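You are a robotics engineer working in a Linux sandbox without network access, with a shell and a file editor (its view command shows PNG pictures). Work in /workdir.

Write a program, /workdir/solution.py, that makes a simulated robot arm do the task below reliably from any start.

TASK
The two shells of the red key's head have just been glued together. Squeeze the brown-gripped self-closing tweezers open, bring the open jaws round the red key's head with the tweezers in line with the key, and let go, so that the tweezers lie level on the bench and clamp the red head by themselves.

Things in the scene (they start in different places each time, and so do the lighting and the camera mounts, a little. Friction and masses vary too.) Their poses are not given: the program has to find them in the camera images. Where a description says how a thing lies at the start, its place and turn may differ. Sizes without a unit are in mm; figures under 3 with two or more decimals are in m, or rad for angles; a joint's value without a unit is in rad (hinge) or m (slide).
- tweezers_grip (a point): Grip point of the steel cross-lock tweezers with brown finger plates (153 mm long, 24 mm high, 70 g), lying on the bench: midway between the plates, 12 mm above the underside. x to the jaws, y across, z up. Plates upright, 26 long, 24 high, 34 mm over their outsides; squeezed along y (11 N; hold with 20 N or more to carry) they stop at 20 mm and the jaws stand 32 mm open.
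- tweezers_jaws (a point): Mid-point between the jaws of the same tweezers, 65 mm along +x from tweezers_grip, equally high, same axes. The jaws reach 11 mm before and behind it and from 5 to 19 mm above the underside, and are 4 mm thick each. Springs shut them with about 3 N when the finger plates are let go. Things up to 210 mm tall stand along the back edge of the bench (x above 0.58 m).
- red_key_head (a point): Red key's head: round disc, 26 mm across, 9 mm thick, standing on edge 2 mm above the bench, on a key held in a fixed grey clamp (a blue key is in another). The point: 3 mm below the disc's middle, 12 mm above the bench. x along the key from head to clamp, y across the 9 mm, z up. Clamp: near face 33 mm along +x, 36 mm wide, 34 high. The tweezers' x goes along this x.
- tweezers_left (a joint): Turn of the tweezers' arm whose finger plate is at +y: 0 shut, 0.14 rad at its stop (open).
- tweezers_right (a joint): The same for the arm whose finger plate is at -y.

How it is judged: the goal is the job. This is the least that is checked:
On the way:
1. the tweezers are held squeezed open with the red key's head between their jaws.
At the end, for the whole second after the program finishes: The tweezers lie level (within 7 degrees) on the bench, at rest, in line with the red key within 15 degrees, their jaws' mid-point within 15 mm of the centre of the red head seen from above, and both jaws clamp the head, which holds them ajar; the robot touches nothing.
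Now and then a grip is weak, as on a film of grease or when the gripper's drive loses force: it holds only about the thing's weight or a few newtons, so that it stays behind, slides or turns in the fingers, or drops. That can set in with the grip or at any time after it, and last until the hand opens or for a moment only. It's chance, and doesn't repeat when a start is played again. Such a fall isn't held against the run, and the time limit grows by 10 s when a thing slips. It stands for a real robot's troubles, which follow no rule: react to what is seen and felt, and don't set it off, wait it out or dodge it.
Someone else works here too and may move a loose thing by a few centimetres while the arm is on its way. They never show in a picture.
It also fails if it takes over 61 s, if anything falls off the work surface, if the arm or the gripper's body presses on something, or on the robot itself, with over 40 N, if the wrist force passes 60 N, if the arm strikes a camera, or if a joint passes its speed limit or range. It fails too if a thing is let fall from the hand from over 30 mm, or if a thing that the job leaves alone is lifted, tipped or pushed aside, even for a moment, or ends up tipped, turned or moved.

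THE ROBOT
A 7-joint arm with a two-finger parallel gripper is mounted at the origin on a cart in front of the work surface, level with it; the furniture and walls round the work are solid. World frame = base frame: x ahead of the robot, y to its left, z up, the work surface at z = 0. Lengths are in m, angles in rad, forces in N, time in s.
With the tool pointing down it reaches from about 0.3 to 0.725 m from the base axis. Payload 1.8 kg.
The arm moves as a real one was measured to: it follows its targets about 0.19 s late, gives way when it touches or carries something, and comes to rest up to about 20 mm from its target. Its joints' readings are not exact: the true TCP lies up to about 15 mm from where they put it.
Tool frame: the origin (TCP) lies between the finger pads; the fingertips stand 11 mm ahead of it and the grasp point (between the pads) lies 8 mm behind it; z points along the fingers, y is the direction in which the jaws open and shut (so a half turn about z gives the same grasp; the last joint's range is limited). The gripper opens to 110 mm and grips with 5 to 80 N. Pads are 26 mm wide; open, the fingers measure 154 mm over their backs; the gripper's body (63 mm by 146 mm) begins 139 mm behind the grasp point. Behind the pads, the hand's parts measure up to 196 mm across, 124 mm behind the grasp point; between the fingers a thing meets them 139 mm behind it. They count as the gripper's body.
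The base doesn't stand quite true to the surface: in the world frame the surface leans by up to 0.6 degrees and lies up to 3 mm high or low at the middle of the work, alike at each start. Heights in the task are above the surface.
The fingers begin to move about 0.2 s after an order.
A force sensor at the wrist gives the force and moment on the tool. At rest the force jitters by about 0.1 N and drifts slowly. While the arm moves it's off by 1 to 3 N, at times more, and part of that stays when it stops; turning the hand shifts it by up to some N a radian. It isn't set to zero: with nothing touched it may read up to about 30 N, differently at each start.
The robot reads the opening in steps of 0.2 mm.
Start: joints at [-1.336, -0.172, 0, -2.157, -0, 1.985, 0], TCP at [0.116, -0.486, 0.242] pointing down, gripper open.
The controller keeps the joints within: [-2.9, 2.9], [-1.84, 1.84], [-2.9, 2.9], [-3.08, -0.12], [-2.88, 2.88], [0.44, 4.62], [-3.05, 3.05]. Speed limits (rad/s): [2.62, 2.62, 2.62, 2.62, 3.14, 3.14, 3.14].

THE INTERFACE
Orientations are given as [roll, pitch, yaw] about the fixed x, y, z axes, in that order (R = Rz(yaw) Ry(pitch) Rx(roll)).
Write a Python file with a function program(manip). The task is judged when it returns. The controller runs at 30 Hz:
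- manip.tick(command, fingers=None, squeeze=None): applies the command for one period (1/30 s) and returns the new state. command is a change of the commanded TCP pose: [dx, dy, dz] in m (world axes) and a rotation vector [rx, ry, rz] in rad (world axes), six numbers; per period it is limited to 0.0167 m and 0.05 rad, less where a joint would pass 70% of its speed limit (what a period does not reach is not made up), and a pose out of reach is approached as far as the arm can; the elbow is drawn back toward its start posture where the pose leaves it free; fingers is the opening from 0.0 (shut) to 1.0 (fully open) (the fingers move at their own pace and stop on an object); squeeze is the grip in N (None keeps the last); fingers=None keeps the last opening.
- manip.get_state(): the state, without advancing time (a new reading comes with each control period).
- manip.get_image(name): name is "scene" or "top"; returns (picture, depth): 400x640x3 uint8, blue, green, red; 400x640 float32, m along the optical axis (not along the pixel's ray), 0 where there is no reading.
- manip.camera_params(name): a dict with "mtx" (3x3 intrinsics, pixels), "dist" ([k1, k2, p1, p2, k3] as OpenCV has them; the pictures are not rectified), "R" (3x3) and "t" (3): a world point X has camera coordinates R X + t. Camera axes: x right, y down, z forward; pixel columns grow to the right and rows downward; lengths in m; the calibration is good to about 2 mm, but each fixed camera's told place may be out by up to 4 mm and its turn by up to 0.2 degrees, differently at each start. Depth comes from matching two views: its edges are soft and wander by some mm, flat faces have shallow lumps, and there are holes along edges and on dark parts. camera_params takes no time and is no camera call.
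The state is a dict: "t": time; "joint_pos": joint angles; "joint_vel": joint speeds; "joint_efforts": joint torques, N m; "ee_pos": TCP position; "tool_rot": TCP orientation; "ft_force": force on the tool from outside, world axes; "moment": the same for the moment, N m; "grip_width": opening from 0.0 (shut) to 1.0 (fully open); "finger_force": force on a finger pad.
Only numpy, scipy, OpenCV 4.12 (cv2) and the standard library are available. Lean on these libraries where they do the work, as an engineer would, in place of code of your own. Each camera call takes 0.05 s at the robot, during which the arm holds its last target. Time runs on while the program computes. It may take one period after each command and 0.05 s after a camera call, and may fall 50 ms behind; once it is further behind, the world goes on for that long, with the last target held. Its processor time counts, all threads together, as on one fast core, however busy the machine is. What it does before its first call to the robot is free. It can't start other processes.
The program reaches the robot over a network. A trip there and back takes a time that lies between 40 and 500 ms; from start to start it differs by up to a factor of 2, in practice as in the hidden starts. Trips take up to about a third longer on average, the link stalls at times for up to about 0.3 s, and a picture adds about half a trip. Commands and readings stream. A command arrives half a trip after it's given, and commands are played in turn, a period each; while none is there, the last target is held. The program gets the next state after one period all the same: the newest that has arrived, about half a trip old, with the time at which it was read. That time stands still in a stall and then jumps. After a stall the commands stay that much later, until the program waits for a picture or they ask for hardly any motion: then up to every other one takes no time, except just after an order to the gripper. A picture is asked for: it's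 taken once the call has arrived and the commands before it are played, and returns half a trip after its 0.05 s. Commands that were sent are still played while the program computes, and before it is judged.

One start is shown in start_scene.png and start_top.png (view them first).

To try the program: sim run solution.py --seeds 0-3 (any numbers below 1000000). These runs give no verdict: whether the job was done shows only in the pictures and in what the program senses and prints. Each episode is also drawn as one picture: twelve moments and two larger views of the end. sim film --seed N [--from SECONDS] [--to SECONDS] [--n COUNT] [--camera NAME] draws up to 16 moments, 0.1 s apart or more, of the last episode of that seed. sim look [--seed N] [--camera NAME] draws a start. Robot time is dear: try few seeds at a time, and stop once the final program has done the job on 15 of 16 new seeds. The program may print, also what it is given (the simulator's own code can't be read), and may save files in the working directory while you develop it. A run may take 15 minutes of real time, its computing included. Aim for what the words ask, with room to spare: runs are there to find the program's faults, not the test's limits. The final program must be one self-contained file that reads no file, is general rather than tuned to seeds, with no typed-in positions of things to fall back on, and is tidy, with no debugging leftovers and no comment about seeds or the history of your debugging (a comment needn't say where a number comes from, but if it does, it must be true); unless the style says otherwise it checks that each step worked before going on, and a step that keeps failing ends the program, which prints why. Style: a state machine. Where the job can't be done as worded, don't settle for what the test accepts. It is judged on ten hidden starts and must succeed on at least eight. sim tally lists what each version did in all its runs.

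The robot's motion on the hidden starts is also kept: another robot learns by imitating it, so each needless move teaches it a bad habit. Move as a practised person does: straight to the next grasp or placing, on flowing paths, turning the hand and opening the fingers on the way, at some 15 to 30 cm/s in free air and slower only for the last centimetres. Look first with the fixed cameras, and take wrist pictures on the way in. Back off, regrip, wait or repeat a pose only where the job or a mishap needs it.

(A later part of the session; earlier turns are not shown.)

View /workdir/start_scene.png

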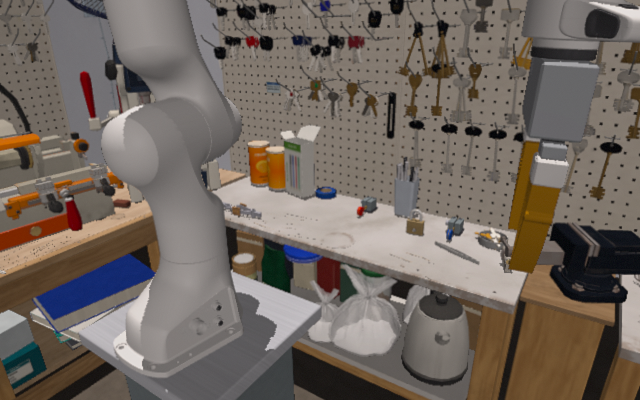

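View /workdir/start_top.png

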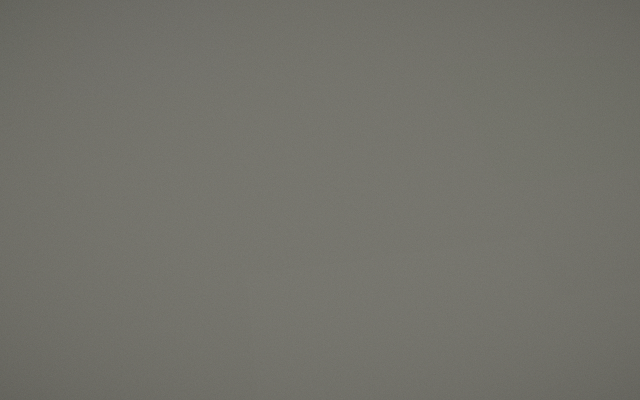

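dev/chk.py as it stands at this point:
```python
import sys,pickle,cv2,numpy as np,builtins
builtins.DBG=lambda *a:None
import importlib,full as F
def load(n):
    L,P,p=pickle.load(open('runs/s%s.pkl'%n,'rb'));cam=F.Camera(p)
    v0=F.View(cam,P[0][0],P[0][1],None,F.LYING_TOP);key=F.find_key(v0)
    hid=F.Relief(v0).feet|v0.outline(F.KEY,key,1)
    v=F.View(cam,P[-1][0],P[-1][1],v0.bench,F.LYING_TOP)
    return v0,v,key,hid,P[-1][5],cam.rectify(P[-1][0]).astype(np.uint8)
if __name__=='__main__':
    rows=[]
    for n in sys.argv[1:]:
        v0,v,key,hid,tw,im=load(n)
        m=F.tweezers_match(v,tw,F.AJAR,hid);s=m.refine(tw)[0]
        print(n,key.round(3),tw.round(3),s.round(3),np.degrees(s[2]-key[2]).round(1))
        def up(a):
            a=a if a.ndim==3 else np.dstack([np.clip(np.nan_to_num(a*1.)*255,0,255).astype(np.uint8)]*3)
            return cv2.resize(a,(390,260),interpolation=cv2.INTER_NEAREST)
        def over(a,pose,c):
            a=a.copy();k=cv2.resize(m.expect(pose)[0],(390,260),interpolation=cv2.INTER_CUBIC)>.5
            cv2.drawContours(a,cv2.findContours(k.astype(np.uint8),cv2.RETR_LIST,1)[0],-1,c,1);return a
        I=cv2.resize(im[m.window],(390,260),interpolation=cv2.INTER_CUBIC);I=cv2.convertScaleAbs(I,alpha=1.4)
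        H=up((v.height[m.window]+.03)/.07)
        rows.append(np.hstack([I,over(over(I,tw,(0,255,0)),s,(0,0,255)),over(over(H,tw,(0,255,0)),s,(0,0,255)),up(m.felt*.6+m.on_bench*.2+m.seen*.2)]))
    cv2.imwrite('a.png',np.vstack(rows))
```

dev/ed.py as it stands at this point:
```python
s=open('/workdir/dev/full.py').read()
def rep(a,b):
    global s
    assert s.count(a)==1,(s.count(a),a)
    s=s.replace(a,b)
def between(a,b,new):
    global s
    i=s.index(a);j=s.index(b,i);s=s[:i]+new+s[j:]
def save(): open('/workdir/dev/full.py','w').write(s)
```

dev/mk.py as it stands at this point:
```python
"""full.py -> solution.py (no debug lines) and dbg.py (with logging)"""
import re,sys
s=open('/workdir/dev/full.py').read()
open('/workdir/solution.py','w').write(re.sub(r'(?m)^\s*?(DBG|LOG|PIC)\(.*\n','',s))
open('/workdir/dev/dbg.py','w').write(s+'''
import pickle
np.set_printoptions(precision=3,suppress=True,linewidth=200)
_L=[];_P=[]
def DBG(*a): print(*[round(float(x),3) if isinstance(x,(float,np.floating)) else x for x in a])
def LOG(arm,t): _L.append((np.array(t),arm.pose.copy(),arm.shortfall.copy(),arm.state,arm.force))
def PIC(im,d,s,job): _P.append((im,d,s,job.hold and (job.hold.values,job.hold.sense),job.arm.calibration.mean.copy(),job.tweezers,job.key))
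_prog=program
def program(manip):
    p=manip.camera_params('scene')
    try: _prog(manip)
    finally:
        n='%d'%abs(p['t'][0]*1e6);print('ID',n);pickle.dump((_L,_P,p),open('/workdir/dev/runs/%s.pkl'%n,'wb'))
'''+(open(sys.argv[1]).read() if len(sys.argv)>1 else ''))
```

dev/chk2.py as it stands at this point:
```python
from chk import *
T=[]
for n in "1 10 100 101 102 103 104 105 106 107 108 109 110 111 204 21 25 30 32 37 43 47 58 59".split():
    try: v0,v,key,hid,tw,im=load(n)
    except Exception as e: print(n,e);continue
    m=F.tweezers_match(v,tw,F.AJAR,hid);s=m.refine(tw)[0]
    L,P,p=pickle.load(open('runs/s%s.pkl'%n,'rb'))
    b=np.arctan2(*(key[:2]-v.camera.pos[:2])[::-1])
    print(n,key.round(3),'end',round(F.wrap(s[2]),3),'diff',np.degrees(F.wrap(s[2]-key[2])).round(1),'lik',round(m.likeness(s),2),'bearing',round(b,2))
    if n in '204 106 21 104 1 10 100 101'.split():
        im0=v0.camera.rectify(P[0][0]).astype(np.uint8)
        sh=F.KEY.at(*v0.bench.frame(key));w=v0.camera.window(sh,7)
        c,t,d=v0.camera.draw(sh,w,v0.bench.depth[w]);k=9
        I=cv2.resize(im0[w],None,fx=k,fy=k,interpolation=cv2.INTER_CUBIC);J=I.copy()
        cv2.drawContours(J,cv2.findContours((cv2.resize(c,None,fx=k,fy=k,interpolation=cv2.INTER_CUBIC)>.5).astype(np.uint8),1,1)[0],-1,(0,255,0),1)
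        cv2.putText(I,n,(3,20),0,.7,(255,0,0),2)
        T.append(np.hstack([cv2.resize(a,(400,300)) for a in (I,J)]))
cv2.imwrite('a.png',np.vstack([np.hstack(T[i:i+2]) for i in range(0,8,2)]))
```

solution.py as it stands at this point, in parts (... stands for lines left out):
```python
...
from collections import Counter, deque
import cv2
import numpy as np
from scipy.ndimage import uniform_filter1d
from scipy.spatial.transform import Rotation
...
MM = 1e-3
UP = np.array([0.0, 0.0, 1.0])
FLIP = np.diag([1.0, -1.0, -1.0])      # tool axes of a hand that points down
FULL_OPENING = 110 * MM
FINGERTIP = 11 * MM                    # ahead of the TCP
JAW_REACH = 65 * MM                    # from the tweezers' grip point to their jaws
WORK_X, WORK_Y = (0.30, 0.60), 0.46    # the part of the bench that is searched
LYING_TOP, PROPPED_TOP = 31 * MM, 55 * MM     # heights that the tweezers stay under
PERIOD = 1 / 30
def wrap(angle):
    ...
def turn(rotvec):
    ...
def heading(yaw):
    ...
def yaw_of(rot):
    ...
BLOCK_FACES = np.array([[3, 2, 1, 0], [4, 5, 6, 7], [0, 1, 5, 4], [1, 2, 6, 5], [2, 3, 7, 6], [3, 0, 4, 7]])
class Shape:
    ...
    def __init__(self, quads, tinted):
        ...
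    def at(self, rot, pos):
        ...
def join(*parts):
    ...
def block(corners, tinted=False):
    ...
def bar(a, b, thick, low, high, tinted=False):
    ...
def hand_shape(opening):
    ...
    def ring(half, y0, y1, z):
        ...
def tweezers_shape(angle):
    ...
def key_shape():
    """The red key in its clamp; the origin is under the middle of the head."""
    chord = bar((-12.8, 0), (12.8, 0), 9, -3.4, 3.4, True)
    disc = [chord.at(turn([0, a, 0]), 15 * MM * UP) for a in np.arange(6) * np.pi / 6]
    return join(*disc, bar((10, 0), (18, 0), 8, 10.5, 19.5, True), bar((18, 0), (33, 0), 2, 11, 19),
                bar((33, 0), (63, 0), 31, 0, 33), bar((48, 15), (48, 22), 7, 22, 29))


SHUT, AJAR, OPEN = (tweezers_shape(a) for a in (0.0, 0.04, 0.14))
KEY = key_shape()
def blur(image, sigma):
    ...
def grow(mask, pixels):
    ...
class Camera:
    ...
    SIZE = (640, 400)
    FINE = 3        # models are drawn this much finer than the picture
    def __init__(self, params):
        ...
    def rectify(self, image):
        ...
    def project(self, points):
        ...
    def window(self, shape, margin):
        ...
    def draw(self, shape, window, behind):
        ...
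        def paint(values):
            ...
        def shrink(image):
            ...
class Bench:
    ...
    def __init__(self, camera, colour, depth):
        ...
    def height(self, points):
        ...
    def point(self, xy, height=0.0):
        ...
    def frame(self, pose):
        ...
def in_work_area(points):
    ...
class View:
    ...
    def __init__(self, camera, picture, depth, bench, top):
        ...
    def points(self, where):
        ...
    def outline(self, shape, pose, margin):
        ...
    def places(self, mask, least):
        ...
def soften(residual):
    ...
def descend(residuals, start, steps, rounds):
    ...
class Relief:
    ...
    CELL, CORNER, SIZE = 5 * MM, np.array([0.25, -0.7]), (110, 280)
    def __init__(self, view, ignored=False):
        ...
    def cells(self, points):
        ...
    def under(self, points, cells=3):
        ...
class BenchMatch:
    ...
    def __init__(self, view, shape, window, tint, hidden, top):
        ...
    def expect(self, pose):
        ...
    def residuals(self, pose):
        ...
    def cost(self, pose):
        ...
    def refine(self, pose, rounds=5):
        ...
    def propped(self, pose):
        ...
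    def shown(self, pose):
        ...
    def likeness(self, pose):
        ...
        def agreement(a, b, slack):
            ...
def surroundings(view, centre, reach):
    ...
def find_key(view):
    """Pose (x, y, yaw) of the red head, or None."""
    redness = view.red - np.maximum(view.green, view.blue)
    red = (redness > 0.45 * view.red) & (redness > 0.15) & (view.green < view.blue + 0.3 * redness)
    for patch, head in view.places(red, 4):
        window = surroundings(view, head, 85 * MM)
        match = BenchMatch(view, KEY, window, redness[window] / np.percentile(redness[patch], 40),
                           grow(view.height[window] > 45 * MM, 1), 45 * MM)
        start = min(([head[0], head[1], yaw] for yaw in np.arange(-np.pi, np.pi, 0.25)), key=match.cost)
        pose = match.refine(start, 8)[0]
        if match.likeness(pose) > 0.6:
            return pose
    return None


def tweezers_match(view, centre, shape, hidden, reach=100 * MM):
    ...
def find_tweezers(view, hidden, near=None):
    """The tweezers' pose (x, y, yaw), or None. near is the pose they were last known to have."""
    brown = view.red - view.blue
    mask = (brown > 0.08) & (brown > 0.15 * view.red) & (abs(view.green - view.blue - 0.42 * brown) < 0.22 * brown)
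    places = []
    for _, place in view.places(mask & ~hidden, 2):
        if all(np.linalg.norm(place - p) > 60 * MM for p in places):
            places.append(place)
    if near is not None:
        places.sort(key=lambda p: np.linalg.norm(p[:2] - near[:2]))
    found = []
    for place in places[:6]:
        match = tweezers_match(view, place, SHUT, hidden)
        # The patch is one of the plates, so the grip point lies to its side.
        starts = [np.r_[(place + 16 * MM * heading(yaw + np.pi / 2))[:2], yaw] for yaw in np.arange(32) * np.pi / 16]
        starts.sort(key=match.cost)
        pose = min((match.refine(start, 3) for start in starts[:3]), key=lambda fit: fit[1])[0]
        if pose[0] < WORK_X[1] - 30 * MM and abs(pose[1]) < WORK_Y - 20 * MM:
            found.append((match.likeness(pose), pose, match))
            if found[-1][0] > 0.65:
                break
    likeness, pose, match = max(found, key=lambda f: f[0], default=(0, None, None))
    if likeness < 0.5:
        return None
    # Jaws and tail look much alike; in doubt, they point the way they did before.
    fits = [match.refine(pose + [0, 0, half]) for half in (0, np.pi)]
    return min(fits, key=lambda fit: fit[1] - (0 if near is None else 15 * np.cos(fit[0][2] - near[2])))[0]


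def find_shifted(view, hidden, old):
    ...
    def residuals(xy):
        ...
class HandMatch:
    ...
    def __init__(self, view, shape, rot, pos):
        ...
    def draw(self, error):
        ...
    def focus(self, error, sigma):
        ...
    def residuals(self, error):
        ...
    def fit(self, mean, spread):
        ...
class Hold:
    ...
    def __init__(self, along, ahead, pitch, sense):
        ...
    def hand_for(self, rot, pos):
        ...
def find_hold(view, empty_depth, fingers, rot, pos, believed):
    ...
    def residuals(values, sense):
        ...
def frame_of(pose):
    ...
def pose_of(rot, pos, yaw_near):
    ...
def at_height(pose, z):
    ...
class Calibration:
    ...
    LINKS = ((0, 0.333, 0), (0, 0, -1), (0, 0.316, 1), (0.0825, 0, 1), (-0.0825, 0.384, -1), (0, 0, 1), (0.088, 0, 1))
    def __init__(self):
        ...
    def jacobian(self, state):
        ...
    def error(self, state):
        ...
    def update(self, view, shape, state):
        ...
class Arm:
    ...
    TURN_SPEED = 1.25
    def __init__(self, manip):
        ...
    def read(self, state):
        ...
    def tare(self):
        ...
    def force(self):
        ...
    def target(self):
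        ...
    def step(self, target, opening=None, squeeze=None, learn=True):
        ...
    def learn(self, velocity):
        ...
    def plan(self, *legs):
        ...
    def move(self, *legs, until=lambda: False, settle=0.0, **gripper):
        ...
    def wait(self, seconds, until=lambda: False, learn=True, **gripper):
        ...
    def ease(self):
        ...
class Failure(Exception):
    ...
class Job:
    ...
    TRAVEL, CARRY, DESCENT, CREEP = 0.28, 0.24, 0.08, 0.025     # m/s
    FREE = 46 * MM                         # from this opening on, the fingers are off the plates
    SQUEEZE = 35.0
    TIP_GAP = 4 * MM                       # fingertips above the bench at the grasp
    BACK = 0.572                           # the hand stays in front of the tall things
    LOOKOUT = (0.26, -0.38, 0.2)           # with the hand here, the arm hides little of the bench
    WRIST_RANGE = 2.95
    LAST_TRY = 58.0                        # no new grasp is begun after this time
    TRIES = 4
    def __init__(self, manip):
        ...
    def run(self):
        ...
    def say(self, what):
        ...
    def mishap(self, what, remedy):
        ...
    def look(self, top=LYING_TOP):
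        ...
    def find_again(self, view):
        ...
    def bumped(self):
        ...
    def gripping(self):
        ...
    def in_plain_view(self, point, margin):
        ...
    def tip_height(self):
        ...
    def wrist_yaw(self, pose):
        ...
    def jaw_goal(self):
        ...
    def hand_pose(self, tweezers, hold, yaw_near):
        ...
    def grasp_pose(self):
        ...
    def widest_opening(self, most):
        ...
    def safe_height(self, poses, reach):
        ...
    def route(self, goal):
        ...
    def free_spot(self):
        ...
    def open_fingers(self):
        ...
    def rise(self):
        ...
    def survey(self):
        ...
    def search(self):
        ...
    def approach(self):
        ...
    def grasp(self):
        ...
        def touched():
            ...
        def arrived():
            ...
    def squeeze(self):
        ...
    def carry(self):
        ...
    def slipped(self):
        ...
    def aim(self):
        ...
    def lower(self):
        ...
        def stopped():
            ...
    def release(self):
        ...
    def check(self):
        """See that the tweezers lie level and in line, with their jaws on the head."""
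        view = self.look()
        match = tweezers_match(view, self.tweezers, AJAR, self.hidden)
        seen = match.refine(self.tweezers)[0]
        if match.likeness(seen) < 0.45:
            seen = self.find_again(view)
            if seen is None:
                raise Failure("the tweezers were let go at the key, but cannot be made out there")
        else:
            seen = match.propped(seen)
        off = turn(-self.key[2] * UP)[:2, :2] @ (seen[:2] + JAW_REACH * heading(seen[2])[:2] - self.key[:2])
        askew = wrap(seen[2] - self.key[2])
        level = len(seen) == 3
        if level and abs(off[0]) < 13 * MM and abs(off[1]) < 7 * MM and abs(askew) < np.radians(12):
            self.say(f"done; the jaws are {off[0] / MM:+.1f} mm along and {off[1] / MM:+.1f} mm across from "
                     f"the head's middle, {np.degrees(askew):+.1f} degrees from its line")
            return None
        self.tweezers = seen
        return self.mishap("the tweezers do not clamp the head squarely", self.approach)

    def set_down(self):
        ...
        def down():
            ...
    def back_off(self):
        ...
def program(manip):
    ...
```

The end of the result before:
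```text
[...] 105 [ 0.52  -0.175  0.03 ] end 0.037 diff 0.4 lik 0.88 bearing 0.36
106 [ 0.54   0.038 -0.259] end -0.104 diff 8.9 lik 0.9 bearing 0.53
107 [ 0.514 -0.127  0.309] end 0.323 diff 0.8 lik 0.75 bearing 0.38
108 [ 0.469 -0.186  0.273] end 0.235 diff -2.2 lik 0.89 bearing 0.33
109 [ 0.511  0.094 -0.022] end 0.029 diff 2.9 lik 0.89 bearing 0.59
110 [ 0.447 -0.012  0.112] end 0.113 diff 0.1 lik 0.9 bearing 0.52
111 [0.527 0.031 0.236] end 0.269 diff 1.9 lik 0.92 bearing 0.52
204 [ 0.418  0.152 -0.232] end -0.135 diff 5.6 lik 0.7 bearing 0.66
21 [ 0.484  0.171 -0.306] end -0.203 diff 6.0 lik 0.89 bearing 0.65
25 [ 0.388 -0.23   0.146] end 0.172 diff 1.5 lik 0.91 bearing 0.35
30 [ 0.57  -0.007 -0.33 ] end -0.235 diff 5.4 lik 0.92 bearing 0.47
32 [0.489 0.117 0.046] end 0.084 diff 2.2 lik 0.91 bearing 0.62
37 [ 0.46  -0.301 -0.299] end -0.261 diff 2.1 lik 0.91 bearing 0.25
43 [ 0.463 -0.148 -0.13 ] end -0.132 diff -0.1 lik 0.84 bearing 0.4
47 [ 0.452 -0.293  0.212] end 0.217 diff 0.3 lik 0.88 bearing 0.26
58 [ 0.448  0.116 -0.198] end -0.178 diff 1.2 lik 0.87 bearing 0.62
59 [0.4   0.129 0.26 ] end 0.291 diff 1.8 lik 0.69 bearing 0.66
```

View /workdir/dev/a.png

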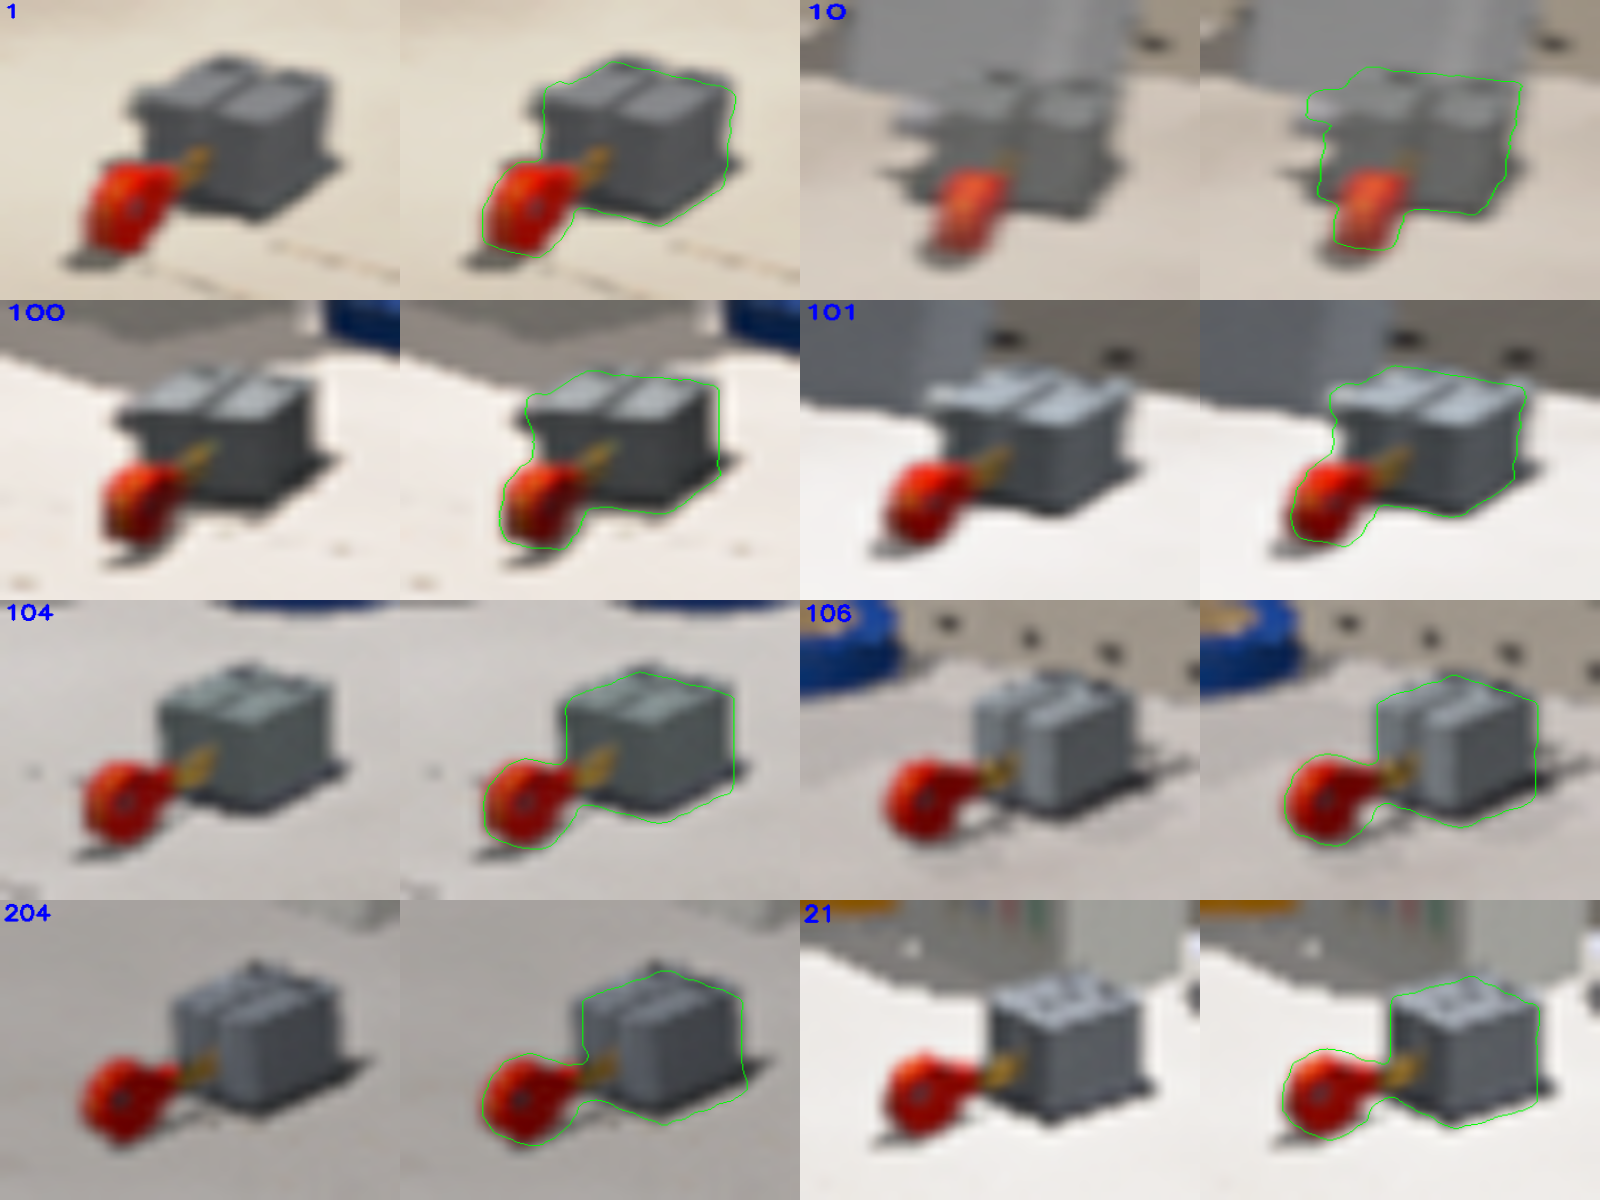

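```bash
cd /workdir/dev; cat > chk3.py <<'EOF'
from chk import *
from full import *
D=[]
for n in "10 100 101 102 103 104 105 106 107 108 109 110 111 204 21 25 30 32 37 43 47 58 59".split():
    v0,v,key,hid,tw,im=load(n)
    m=F.tweezers_match(v,tw,F.AJAR,hid);s=m.refine(tw)[0]
    D.append((n,v0,key,wrap(s[2])))
def shape(x0=33,x1=63,w=31,h=33,base=None,knob=True):
    chord = bar((-12.8, 0), (12.8, 0), 9, -3.4, 3.4, True)
    disc = [chord.at(turn([0, a, 0]), 15 * MM * UP) for a in np.arange(6) * np.pi / 6]
    return join(*disc, bar((10, 0), (18, 0), 8, 10.5, 19.5, True), bar((18, 0), (x0, 0), 2, 11, 19),
                bar((x0, 0), (x1, 0), w, 0, h), *([bar(((x0+x1)/2, w/2), ((x0+x1)/2, w/2+7), 7, 22, 29)] if knob else []),*([bar((base[0],0),(base[1],0),base[2],0,base[3])] if base else []))
def fit(view,key,sh,a=.45,b=.9,hs=6):
    redness = view.red - np.maximum(view.green, view.blue)
    red = (redness > 0.45 * view.red) & (redness > 0.15) & (view.green < view.blue + 0.3 * redness)
    patch,head=min(view.places(red,4),key=lambda p:np.linalg.norm(p[1][:2]-key[:2]))
    window = surroundings(view, head, 85 * MM)
    s = BenchMatch(view, sh, window, redness[window] / np.percentile(redness[patch], 40),grow(view.height[window] > 45 * MM, 1), 45 * MM)
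    def res(pose):
        cover, tint, height = s.expect(pose);ex=cover-s.dark
        return soften(np.concatenate([(height - s.height)[s.felt] / (hs * MM),(tint - s.tint)[s.seen] / 0.35,np.where(ex > 0, ex / a, ex / b)[s.on_bench]]))
    return min((descend(res,key+[0,0,d],(2*MM,2*MM,.04),8)[:2] for d in (0,.1)),key=lambda f:f[1])
def ev(name,sh,**k):
    R=[fit(v,key,sh,**k) for n,v,key,y in D];e=np.degrees([y-r[0][2] for r,(n,v,key,y) in zip(R,D)])
    dp=np.mean([r[0][:2]-d[2][:2] for r,d in zip(R,D)],0)*1e3
    print('%-34s mean %.1f rms %.1f max %.1f cost %.0f'%(name,e.mean(),np.sqrt((e**2).mean()),abs(e).max(),np.mean([r[1] for r in R])),dp.round(1),e.round(0).astype(int).tolist(),flush=True)
if __name__=='__main__':
    ev('now',shape());ev('b=3',shape(),b=3);ev('b=99',shape(),b=99);ev('nodark',shape(),a=99,b=99)
    for x1 in (60,66,69,72):ev('x1=%d'%x1,shape(x1=x1))
    for w in (29,33,36):ev('w=%d'%w,shape(w=w))
    ev('h34',shape(h=34));ev('h35',shape(h=35.5))
    for b in ((33,69,36,3),(33,66,36,4),(30,66,36,3),(33,73,36,4)):ev('base%s'%(b,),shape(base=b))
EOF
time python3 chk3.py
```

```text
now                                mean 1.9 rms 3.2 max 8.8 cost 1197 [-0. -0.] [0, 1, -1, 0, 5, 2, 1, 9, 1, -2, 3, 0, 2, 6, 6, 1, 4, 2, 2, 0, 0, 2, 2]
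b=3                                mean 1.8 rms 3.1 max 8.9 cost 894 [-0.  -0.2] [0, 1, -2, -1, 5, 2, 0, 9, 0, -2, 2, 1, 2, 5, 6, 1, 2, 2, 2, 0, 0, 2, 2]
b=99                               mean 1.7 rms 3.1 max 8.9 cost 851 [ 0.1 -0.1] [0, 1, -2, -1, 5, 2, 0, 9, 0, -2, 3, 1, 2, 5, 6, 1, 2, 2, 2, -1, 0, 2, 2]
nodark                             mean 1.7 rms 3.0 max 8.0 cost 822 [0.3 0. ] [0, 1, -2, -1, 6, 2, 0, 8, 0, -2, 2, 1, 2, 5, 6, 1, 2, 3, 2, -1, 0, 1, 2]
x1=60                              mean 2.4 rms 3.6 max 9.5 cost 1215 [0.5 0.2] [0, 1, 0, 0, 6, 3, 0, 10, 1, -2, 4, 1, 3, 5, 7, 1, 3, 3, 2, 1, 0, 2, 3]
x1=66                              mean 1.4 rms 2.7 max 8.0 cost 1186 [-0.5 -0.1] [0, 0, -2, 0, 5, 2, 0, 8, 1, -2, 2, 1, 2, 4, 5, 1, 1, 2, 1, -1, 0, 1, 1]
x1=69                              mean 0.7 rms 2.1 max 6.5 cost 1185 [-1.6 -0.6] [0, 0, -3, -1, 4, 1, -1, 6, 1, -2, 1, 0, 1, 4, 3, 0, 1, 1, 1, -1, 0, 1, 0]
x1=72                              mean 0.1 rms 1.9 max 4.2 cost 1196 [-2.3 -0.8] [0, -1, -3, -1, 4, 0, -1, 4, 1, -2, 0, 0, 2, 4, 1, 0, 0, 1, 0, -2, -1, -1, 0]
w=29                               mean 2.2 rms 3.3 max 8.9 cost 1206 [-0.2 -0. ] [1, 1, 0, 0, 5, 3, 1, 9, 1, -2, 3, 0, 2, 5, 6, 1, 5, 2, 2, 0, 1, 3, 2]
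w=33                               mean 1.6 rms 2.8 max 8.1 cost 1198 [0.2 0.1] [0, 1, -2, 0, 5, 3, 0, 8, 1, -3, 2, 1, 2, 5, 5, 1, 2, 3, 2, 0, -1, 2, 2]
w=36                               mean 1.5 rms 2.9 max 7.4 cost 1220 [0.6 0.3] [-1, 0, -2, 0, 5, 3, 0, 7, 1, -2, 2, 1, 2, 6, 6, 0, 2, 1, 2, 0, -1, 2, 0]
h34                                mean 1.9 rms 3.1 max 8.2 cost 1192 [-0.4 -0.2] [0, 1, -2, 0, 5, 3, 1, 8, 1, -2, 2, 1, 2, 5, 7, 1, 2, 2, 2, 0, 0, 2, 2]
h35                                mean 2.1 rms 3.4 max 9.0 cost 1196 [-1.2 -0.5] [0, 1, -1, 0, 6, 3, 0, 9, 1, -2, 3, 1, 3, 6, 6, 1, 2, 2, 2, 0, 0, 3, 2]
base(33, 69, 36, 3)                mean 1.8 rms 3.1 max 8.9 cost 1195 [ 0. -0.] [0, 1, -2, 0, 5, 2, 0, 9, 1, -2, 3, 0, 2, 6, 6, 1, 4, 2, 2, 0, 0, 2, 2]
base(33, 66, 36, 4)                mean 1.9 rms 3.2 max 8.9 cost 1195 [ 0. -0.] [0, 1, -2, 0, 5, 2, 0, 9, 1, -2, 3, 0, 2, 6, 6, 1, 4, 2, 2, 0, 0, 2, 2]
base(30, 66, 36, 3)                mean 1.8 rms 3.1 max 8.9 cost 1194 [0.3 0.1] [0, 1, -1, 0, 5, 3, 0, 9, 1, -2, 3, 0, 2, 6, 6, 1, 3, 2, 2, 0, 0, 1, 2]
base(33, 73, 36, 4)                mean 1.7 rms 2.8 max 7.3 cost 1195 [0.1 0.1] [0, 1, -2, 0, 5, 2, 0, 7, 1, -2, 3, 0, 2, 6, 5, 1, 4, 2, 2, 0, 0, 2, 2]

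real	0m8.164s
user	0m8.496s
sys	0m0.275s
```

```bash
cd /workdir/dev; cat > chk4.py <<'EOF'
from chk3 import *
for x0 in (33,35):
  for x1 in (67,69,71):
    for w,h in ((31,34),(32,33),(33,34),(36,34)):ev('%d-%d w%d h%d'%(x0,x1,w,h),shape(x0=x0,x1=x1,w=w,h=h))
EOF
python3 chk4.py
```

```text
33-67 w31 h34                      mean 1.4 rms 2.7 max 8.0 cost 1189 [-1.4 -0.5] [0, 0, -2, -1, 5, 0, 0, 8, 1, -2, 1, 1, 2, 5, 4, 0, 3, 2, 1, -1, 0, 1, 1]
33-67 w32 h33                      mean 1.1 rms 2.4 max 7.1 cost 1187 [-0.8 -0.3] [0, 0, -2, -1, 5, 1, 0, 7, 1, -2, 1, 0, 2, 5, 4, 0, 1, 2, 1, -1, 0, 1, 0]
33-67 w33 h34                      mean 0.9 rms 2.4 max 7.4 cost 1198 [-1.2 -0.4] [-1, 0, -3, -1, 4, 1, -1, 7, 0, -3, 1, 0, 2, 4, 4, 0, 1, 1, 1, 0, -1, 2, 0]
33-67 w36 h34                      mean 0.2 rms 2.2 max 5.8 cost 1233 [-0.9 -0.4] [-2, 0, -4, -2, 2, -1, -1, 5, 1, -3, 0, -1, 3, 6, 2, 0, 1, 0, 1, -1, -1, 1, -1]
33-69 w31 h34                      mean 0.9 rms 2.3 max 5.9 cost 1193 [-2.1 -0.7] [0, 0, -3, -1, 4, 1, -1, 6, 1, -2, 1, 0, 2, 6, 4, 1, 0, 2, 1, -1, 0, 1, 0]
33-69 w32 h33                      mean 0.7 rms 2.2 max 6.8 cost 1189 [-1.3 -0.4] [0, -1, -3, -1, 3, 1, -1, 7, 1, -3, 0, 0, 2, 4, 3, 0, 1, 1, 1, -1, 0, 0, 0]
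33-69 w33 h34                      mean 0.4 rms 2.1 max 5.8 cost 1207 [-1.8 -0.7] [-1, -1, -3, -1, 4, 0, -1, 6, 1, -2, 1, 0, 2, 4, 3, 0, 0, 0, 1, -1, -1, 0, 0]
33-69 w36 h34                      mean -0.4 rms 1.9 max 4.0 cost 1246 [-1.6 -0.7] [-2, -1, -4, -2, 2, -1, -2, 3, 1, -3, 0, -1, 2, 3, 1, -1, 0, -1, 0, -2, -2, 1, -1]
33-71 w31 h34                      mean 0.6 rms 2.3 max 7.8 cost 1204 [-2.4 -0.8] [0, -1, -2, -1, 4, 0, -1, 8, 1, -3, 1, 0, 2, 4, 3, 0, 0, 1, 0, -1, 0, 0, 0]
33-71 w32 h33                      mean 0.3 rms 2.0 max 5.1 cost 1196 [-2.  -0.7] [-1, -1, -3, -1, 3, 0, -1, 5, 0, -2, 0, -1, 1, 5, 2, 0, 0, 1, 0, -2, -1, 0, -1]
33-71 w33 h34                      mean 0.1 rms 1.9 max 4.3 cost 1221 [-2.2 -0.8] [-1, -1, -4, -1, 4, -1, -1, 3, 1, -2, -1, -1, 1, 4, 3, 0, 0, 1, 0, -2, -1, 0, 0]
33-71 w36 h34                      mean -0.8 rms 2.0 max 4.6 cost 1263 [-2.  -0.9] [-2, -2, -5, -2, 1, -2, -2, 2, 1, -3, -3, -1, 3, 3, 0, -1, 0, 0, 0, -1, -1, 0, -1]
35-67 w31 h34                      mean 1.0 rms 2.2 max 5.2 cost 1187 [-2.2 -0.8] [0, 0, -2, -1, 4, 2, 0, 5, 1, -2, 1, 0, 2, 4, 4, 1, 1, 2, 1, -1, 0, 1, 1]
35-67 w32 h33                      mean 0.8 rms 2.2 max 6.6 cost 1187 [-1.5 -0.6] [0, -1, -2, -1, 4, 1, 0, 7, 1, -2, 2, 0, 2, 3, 4, 0, 0, 1, 1, -1, 0, 1, 0]
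35-67 w33 h34                      mean 0.8 rms 2.3 max 6.4 cost 1193 [-2.1 -0.7] [-1, 0, -3, -1, 4, 1, -1, 6, 1, -2, 1, 0, 2, 5, 4, 0, 1, 1, 1, -1, -1, 1, 0]
35-67 w36 h34                      mean 0.1 rms 2.0 max 4.9 cost 1222 [-1.7 -0.7] [-2, 0, -3, -2, 3, 1, -1, 5, 1, -3, 0, -1, 1, 3, 4, 0, 0, 0, 0, -1, -1, 1, 0]
35-69 w31 h34                      mean 0.7 rms 2.0 max 6.3 cost 1190 [-2.7 -0.9] [0, 0, -2, -1, 4, 0, 0, 6, 1, -2, 1, 0, 2, 4, 3, 0, 1, 1, 0, -1, 0, 0, 0]
35-69 w32 h33                      mean 0.5 rms 2.0 max 5.7 cost 1186 [-2.2 -0.7] [0, -1, -2, -1, 4, 1, -1, 6, 1, -3, 1, 0, 2, 4, 3, 0, 0, 1, 1, -1, -1, 0, 0]
35-69 w33 h34                      mean 0.4 rms 2.1 max 6.0 cost 1199 [-2.6 -0.9] [-1, -1, -3, -1, 3, 0, -1, 6, 1, -3, 0, 0, 1, 4, 3, 0, 0, 1, 0, -2, -1, 1, 0]
35-69 w36 h34                      mean -0.1 rms 2.2 max 4.3 cost 1233 [-2.2 -0.8] [-2, -2, -4, -3, 4, 0, -2, 4, 1, -3, -1, -1, 3, 3, 3, -1, 0, 0, 0, -2, -2, 1, 0]
35-71 w31 h34                      mean 0.2 rms 1.8 max 5.3 cost 1197 [-3.1 -1. ] [0, -1, -2, -1, 3, 0, -1, 5, 1, -2, 0, 0, 1, 4, 2, 0, 0, 1, 0, -2, -1, -1, 0]
35-71 w32 h33                      mean 0.2 rms 1.9 max 4.5 cost 1190 [-2.6 -0.8] [-1, -1, -3, -1, 3, 0, -1, 5, 1, -3, 0, 0, 1, 4, 2, 0, 0, 1, 0, -2, -1, 0, 0]
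35-71 w33 h34                      mean -0.1 rms 1.8 max 5.0 cost 1210 [-3.1 -1.2] [-1, -1, -3, -2, 2, -1, -1, 5, 1, -2, -1, -1, 2, 3, 1, 0, 0, 0, 0, -2, -1, -1, -1]
35-71 w36 h34                      mean -0.7 rms 1.8 max 3.8 cost 1246 [-2.6 -1. ] [-2, -1, -4, -3, 2, -2, -2, 2, 1, -2, -2, -2, 0, 3, 0, -1, 0, 0, 0, -2, -1, 0, -1]
```

```bash
cd /workdir/dev; cat > t.py <<'EOF'
from ed import *
rep("bar((33, 0), (63, 0), 31, 0, 33), bar((48, 15), (48, 22), 7, 22, 29))","bar((33, 0), (70, 0), 32, 0, 33), bar((51, 16), (51, 23), 7, 22, 29))")
between('''        if level and abs(off[0])''','''            return None
        self.tweezers = seen''','''        self.say(f"the jaws are {off[0] / MM:+.1f} mm along and {off[1] / MM:+.1f} mm across from the head's middle, "
                 f"{np.degrees(askew):+.1f} degrees from its line, {'level' if level else 'not level'}")
        if level and abs(off[0]) < 13 * MM and abs(off[1]) < 7 * MM and abs(askew) < np.radians(12):
            self.say("done")
''')
save()
EOF
python3 t.py; python3 mk.py; python3 chk2.py | awk '{printf "%s:%s ", $1, $(NF-4)}'; echo; grep -n "def check" -A26 ../solution.py; cd ..; sim run solution.py --seeds 300-305
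```

```text
1:45.4 10:-0.5 100:-1.4 101:-2.7 102:-1.1 103:2.8 104:1.0 105:-1.1 106:3.8 107:0.6 108:-2.5 109:-0.1 110:-0.3 111:1.9 204:3.8 21:1.9 25:0.1 30:-0.2 32:0.5 37:0.6 43:-1.6 47:-0.3 58:-0.5 59:0.6 
1065:    def check(self):
1066-        """See that the tweezers lie level and in line, with their jaws on the head."""
1067-        view = self.look()
1068-        match = tweezers_match(view, self.tweezers, AJAR, self.hidden)
1069-        seen = match.refine(self.tweezers)[0]
1070-        if match.likeness(seen) < 0.45:
1071-            seen = self.find_again(view)
1072-            if seen is None:
1073-                raise Failure("the tweezers were let go at the key, but cannot be made out there")
1074-        else:
1075-            seen = match.propped(seen)
1076-        off = turn(-self.key[2] * UP)[:2, :2] @ (seen[:2] + JAW_REACH * heading(seen[2])[:2] - self.key[:2])
1077-        askew = wrap(seen[2] - self.key[2])
1078-        level = len(seen) == 3
1079-        self.say(f"the jaws are {off[0] / MM:+.1f} mm along and {off[1] / MM:+.1f} mm across from the head's middle, "
1080-                 f"{np.degrees(askew):+.1f} degrees from its line, {'level' if level else 'not level'}")
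1081-        if level and abs(off[0]) < 13 * MM and abs(off[1]) < 7 * MM and abs(askew) < np.radians(12):
1082-            self.say("done")
1083-            return None
1084-        self.tweezers = seen
1085-        return self.mishap("the tweezers do not clamp the head squarely", self.approach)
1086-
1087-    def set_down(self):
1088-        """Lay badly held tweezers on a free spot, pressing them level, so as to take them anew."""
1089-        arm = self.arm
1090-        self.tweezers = self.free_spot()
1091-        spot = self.hand_pose(self.tweezers, Hold(0, 0, 0, self.hold.sense), arm.pose[5])
seed 300: ran (16.95 s, 0.62 s of it while the program computed)
  peaks (forces smoothed over 0.04 s; joint_speed as a share of its limit): {'wrist_N': 9.41, 'joint_speed': 0.36}; upsets: ['tweezers was moved 15 mm at 3.4 s']
  printed:
    4.6 s: the tweezers have been moved by 16 mm
    15.4 s: the jaws are +8.4 mm along and +1.3 mm across from the head's middle, +0.9 degrees from its line, level
    15.4 s: done
seed 301: ran (15.96 s, 0.61 s of it while the program computed)
  peaks (forces smoothed over 0.04 s; joint_speed as a share of its limit): {'wrist_N': 9.07, 'joint_speed': 0.45}; upsets: ['tweezers was moved 23 mm at 3.1 s']
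  printed:
    4.4 s: the tweezers have been moved by 25 mm
    14.4 s: the jaws are +1.6 mm along and +2.9 mm across from the head's middle, +1.1 degrees from its line, level
    14.4 s: done
seed 302: ran (17.82 s, 0.59 s of it while the program computed)
  peaks (forces smoothed over 0.04 s; joint_speed as a share of its limit): {'wrist_N': 7.67, 'joint_speed': 0.35}; upsets: ['tweezers was moved 35 mm at 3.9 s']
  printed:
    5.4 s: the tweezers have been moved by 34 mm
    16.3 s: the jaws are -0.4 mm along and +0.5 mm across from the head's middle, +0.3 degrees from its line, level
    16.3 s: done
seed 303: ran (16.44 s, 0.48 s of it while the program computed)
  peaks (forces smoothed over 0.04 s; joint_speed as a share of its limit): {'wrist_N': 8.42, 'joint_speed': 0.3}
  printed:
    14.9 s: the jaws are +1.1 mm along and +0.2 mm across from the head's middle, -1.7 degrees from its line, level
    14.9 s: done
seed 304: ran (18.87 s, 0.88 s of it while the program computed)
  peaks (forces smoothed over 0.04 s; joint_speed as a share of its limit): {'wrist_N': 8.64, 'joint_speed': 0.52}
  printed:
    0.2 s: the tweezers are not to be seen
    17.4 s: the jaws are -0.2 mm along and -0.1 mm across from the head's middle, +2.1 degrees from its line, level
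    17.4 s: done
seed 305: ran (17.77 s, 0.63 s of it while the program computed)
  peaks (forces smoothed over 0.04 s; joint_speed as a share of its limit): {'wrist_N': 10.36, 'joint_speed': 0.33}; upsets: ['tweezers was moved 32 mm at 3.3 s']
  printed:
    4.7 s: the tweezers have been moved by 33 mm
    16.2 s: the jaws are -0.1 mm along and +2.2 mm across from the head's middle, +2.8 degrees from its line, level
    16.2 s: done
seed 300 drawn, picture: /workdir/pics/film_78_300.png
seed 301 drawn, picture: /workdir/pics/film_78_301.png
seed 302 drawn, picture: /workdir/pics/film_78_302.png
seed 303 drawn, picture: /workdir/pics/film_78_303.png
seed 304 drawn, picture: /workdir/pics/film_78_304.png
seed 305 drawn, picture: /workdir/pics/film_78_305.png
6 run
```

```bash
cd /workdir; sim run solution.py --seeds 306-310
```

```text
seed 306: ran (16.45 s, 0.59 s of it while the program computed)
  peaks (forces smoothed over 0.04 s; joint_speed as a share of its limit): {'wrist_N': 7.59, 'joint_speed': 0.54}; upsets: ['tweezers was moved 31 mm at 3.1 s']
  printed:
    4.5 s: the tweezers have been moved by 30 mm
    14.9 s: the jaws are -1.8 mm along and -0.6 mm across from the head's middle, -0.8 degrees from its line, level
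    14.9 s: done
seed 307: ran (17.04 s, 0.39 s of it while the program computed)
  peaks (forces smoothed over 0.04 s; joint_speed as a share of its limit): {'wrist_N': 9.6, 'joint_speed': 0.19}
  printed:
    15.5 s: the jaws are +2.1 mm along and -0.0 mm across from the head's middle, -1.5 degrees from its line, level
    15.5 s: done
seed 308: ran (17.8 s, 0.57 s of it while the program computed)
  peaks (forces smoothed over 0.04 s; joint_speed as a share of its limit): {'wrist_N': 9.71, 'joint_speed': 0.44}; upsets: ['tweezers was moved 21 mm at 3.6 s']
  printed:
    4.4 s: the tweezers have been moved by 21 mm
    16.3 s: the jaws are -5.6 mm along and +0.3 mm across from the head's middle, -0.3 degrees from its line, level
    16.3 s: done
seed 309: ran (14.61 s, 0.38 s of it while the program computed)
  peaks (forces smoothed over 0.04 s; joint_speed as a share of its limit): {'wrist_N': 7.48, 'joint_speed': 0.18}
  printed:
    13.1 s: the jaws are -1.2 mm along and -4.9 mm across from the head's middle, -4.1 degrees from its line, level
    13.1 s: done
seed 310: ran (16.29 s, 0.45 s of it while the program computed)
  peaks (forces smoothed over 0.04 s; joint_speed as a share of its limit): {'wrist_N': 6.22, 'joint_speed': 0.18}
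  printed:
    14.8 s: the jaws are +1.2 mm along and +1.1 mm across from the head's middle, +0.7 degrees from its line, level
    14.8 s: done
seed 306 drawn, picture: /workdir/pics/film_83_306.png
seed 307 drawn, picture: /workdir/pics/film_83_307.png
seed 308 drawn, picture: /workdir/pics/film_83_308.png
seed 309 drawn, picture: /workdir/pics/film_83_309.png
seed 310 drawn, picture: /workdir/pics/film_83_310.png
5 run
```

```bash
cd /workdir; sim run solution.py --seeds 311-315; sim tally | tail -30; python3 - <<'EOF'
import cv2,glob,numpy as np
T=[]
for s in range(300,316):
    f=max(glob.glob('pics/film_*_%d.png'%s));im=cv2.imread(f)[675:,600:]
    c=im[195:320,195:435].astype(int);r=(c[...,2]-np.maximum(c[...,0],c[...,1])*2.2)
    r[:, :20]=-999;r[70:,:130]=-999
    y,x=np.unravel_index(cv2.GaussianBlur(r.clip(0).astype('f4'),(0,0),1.5).argmax(),r.shape);y+=195;x+=195
    o=cv2.resize(im[y-30:y+36,x-52:x+28],(400,330),interpolation=cv2.INTER_CUBIC);o=cv2.convertScaleAbs(o,alpha=1.25)
    cv2.putText(o,str(s),(4,22),0,.8,(255,0,0),2);T.append(o)
cv2.imwrite('dev/a.png',np.vstack([np.hstack(T[i:i+4]) for i in range(0,16,4)]))
EOF
```

View /workdir/dev/a.png

```text
seed 311: ran (14.5 s, 0.49 s of it while the program computed)
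  peaks (forces smoothed over 0.04 s; joint_speed as a share of its limit): {'wrist_N': 8.79, 'joint_speed': 0.18}
  printed:
    13.0 s: the jaws are -2.1 mm along and +1.2 mm across from the head's middle, +2.4 degrees from its line, level
    13.0 s: done
seed 312: ran (15.94 s, 0.62 s of it while the program computed)
  peaks (forces smoothed over 0.04 s; joint_speed as a share of its limit): {'wrist_N': 6.99, 'joint_speed': 0.37}; upsets: ['tweezers was moved 31 mm at 3.4 s']
  printed:
    4.5 s: the tweezers have been moved by 31 mm
    14.4 s: the jaws are +0.8 mm along and -1.2 mm across from the head's middle, -2.7 degrees from its line, level
    14.4 s: done
seed 313: ran (16.1 s, 0.61 s of it while the program computed)
  peaks (forces smoothed over 0.04 s; joint_speed as a share of its limit): {'wrist_N': 7.95, 'joint_speed': 0.21}; upsets: ['tweezers was moved 16 mm at 3.2 s']
  printed:
    4.5 s: the tweezers have been moved by 14 mm
    14.6 s: the jaws are +0.8 mm along and +1.8 mm across from the head's middle, +3.3 degrees from its line, level
    14.6 s: done
seed 314: ran (14.91 s, 0.57 s of it while the program computed)
  peaks (forces smoothed over 0.04 s; joint_speed as a share of its limit): {'wrist_N': 8.41, 'joint_speed': 0.24}; upsets: ['tweezers was moved 18 mm at 3.2 s']
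  printed:
    4.4 s: the tweezers have been moved by 18 mm
    13.4 s: the jaws are -3.6 mm along and -0.5 mm across from the head's middle, +2.2 degrees from its line, level
    13.4 s: done
seed 315: ran (15.36 s, 0.4 s of it while the program computed)
  peaks (forces smoothed over 0.04 s; joint_speed as a share of its limit): {'wrist_N': 8.71, 'joint_speed': 0.21}
  printed:
    13.9 s: the jaws are -1.6 mm along and +0.4 mm across from the head's middle, -4.9 degrees from its line, level
    13.9 s: done
seed 311 drawn, picture: /workdir/pics/film_88_311.png
seed 312 drawn, picture: /workdir/pics/film_88_312.png
seed 313 drawn, picture: /workdir/pics/film_88_313.png
seed 314 drawn, picture: /workdir/pics/film_88_314.png
seed 315 drawn, picture: /workdir/pics/film_88_315.png
5 run
version 1, dev/probe.py: 2 runs, on seeds 0-1; peak wrist force 0 N, highest fall 0 mm, largest shift of a thing to be left alone 0 mm
version 2, dev/exp1.py: 1 runs, on seeds 1; peak wrist force 14 N, highest fall 0 mm, largest shift of a thing to be left alone 0 mm
version 3, dev/exp2.py: 1 runs, on seeds 1; peak wrist force 2 N, highest fall 0 mm, largest shift of a thing to be left alone 0 mm
version 4, dev/probe.py: 26 runs, on seeds 0,8,10-11,20-22,25,28,30,32-33,35,37,42-45,47,50,52,56,59-60,65,67; peak wrist force 0 N, highest fall 0 mm, largest shift of a thing to be left alone 0 mm
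version 5, dev/dbg.py: 3 runs, on seeds 1,21,37; peak wrist force 11 N, highest fall 0 mm, largest shift of a thing to be left alone 0 mm
version 6, dev/dbg.py: 8 runs, on seeds 10,25,30,32,43,47,58-59; peak wrist force 12 N, highest fall 0 mm, largest shift of a thing to be left alone 0 mm
version 7, dev/dbg.py: 4 runs, on seeds 1,21-22,37; peak wrist force 15 N, highest fall 21 mm, largest shift of a thing to be left alone 0 mm
version 8, dev/dbg.py: 4 runs, on seeds 1,21,37,44; peak wrist force 29 N, highest fall 27 mm, largest shift of a thing to be left alone 0 mm
version 9, dev/dbg.py: 12 runs, on seeds 100-111; peak wrist force 12 N, highest fall 0 mm, largest shift of a thing to be left alone 0 mm
version 10, solution.py: 10 runs, on seeds 200-209; peak wrist force 10 N, highest fall 0 mm, largest shift of a thing to be left alone 0 mm
version 11, dev/dbg.py: 1 runs, on seeds 204; peak wrist force 8 N, highest fall 0 mm, largest shift of a thing to be left alone 0 mm
version 12, solution.py as it stands: 16 runs, on seeds 300-315; peak wrist force 10 N, highest fall 0 mm, largest shift of a thing to be left alone 0 mm
```

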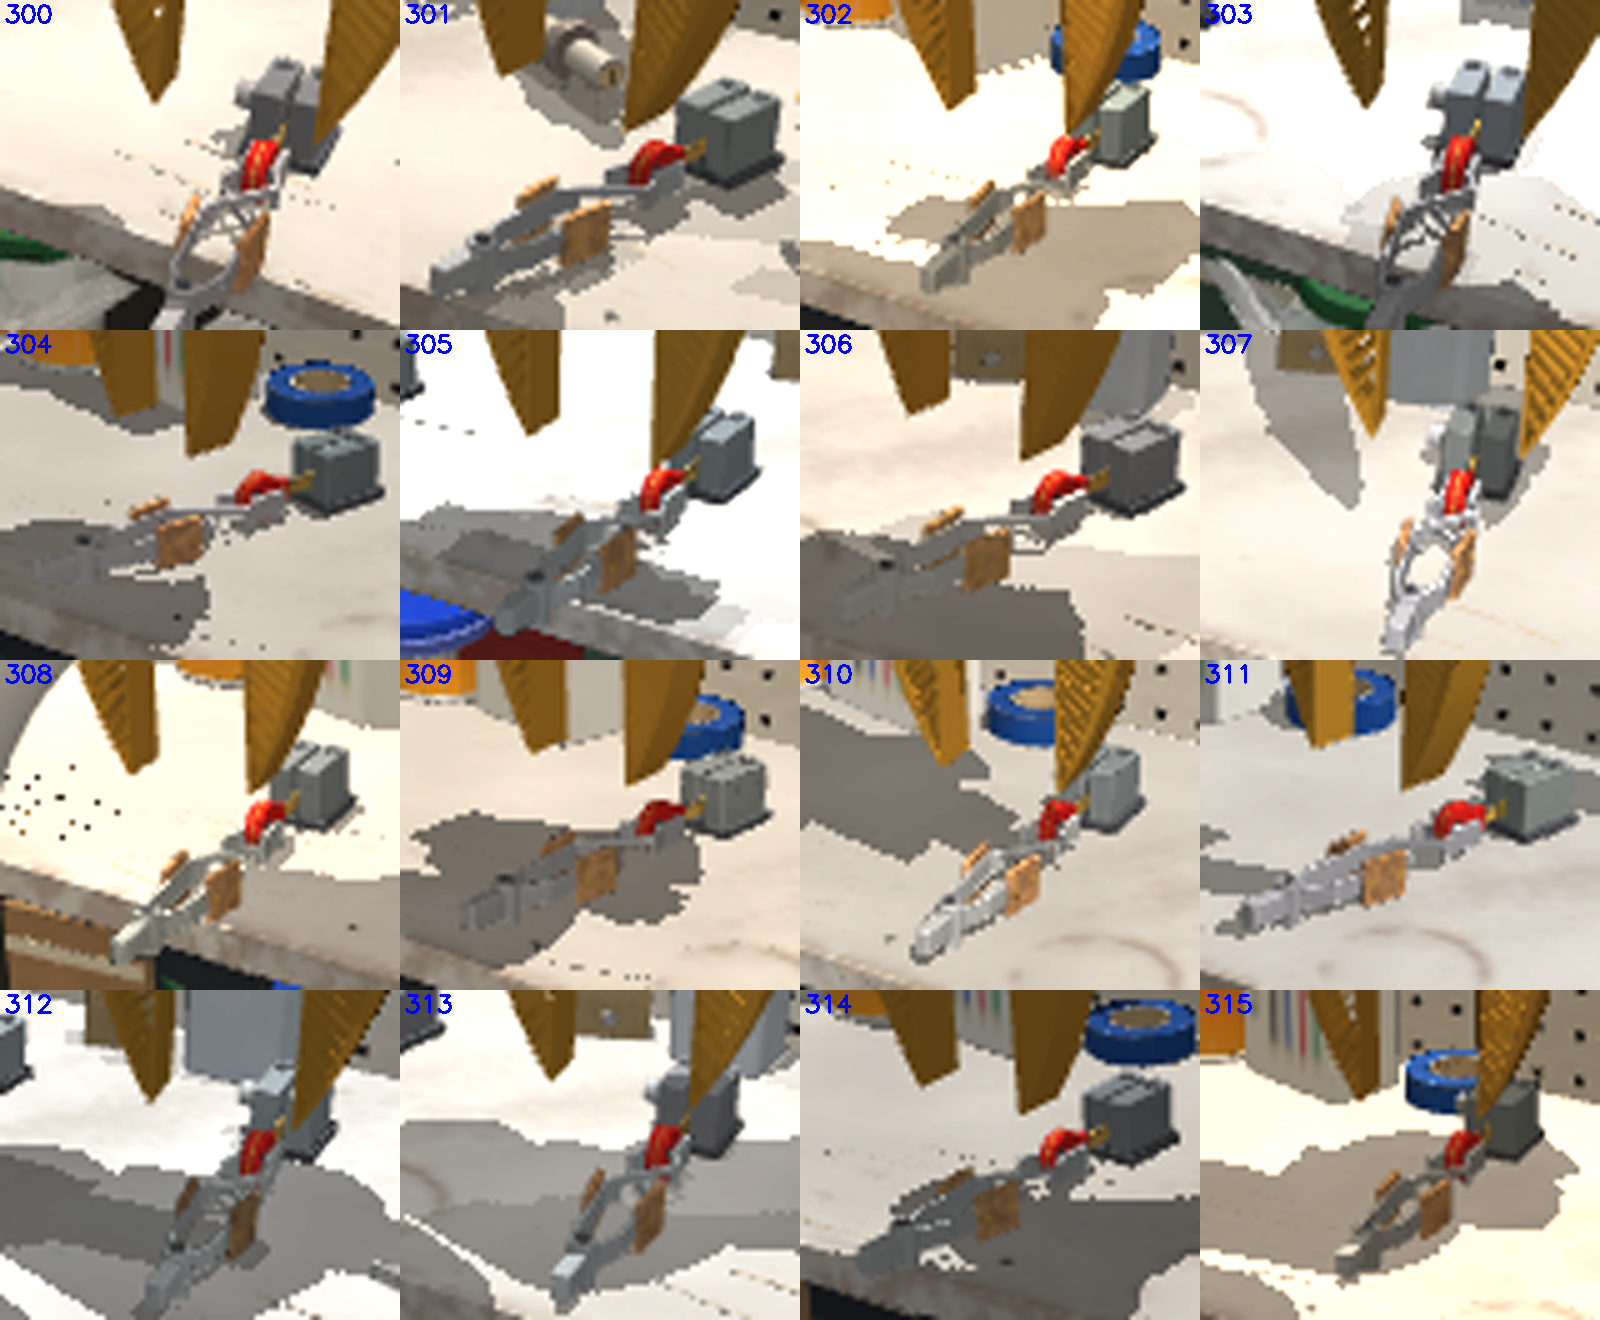

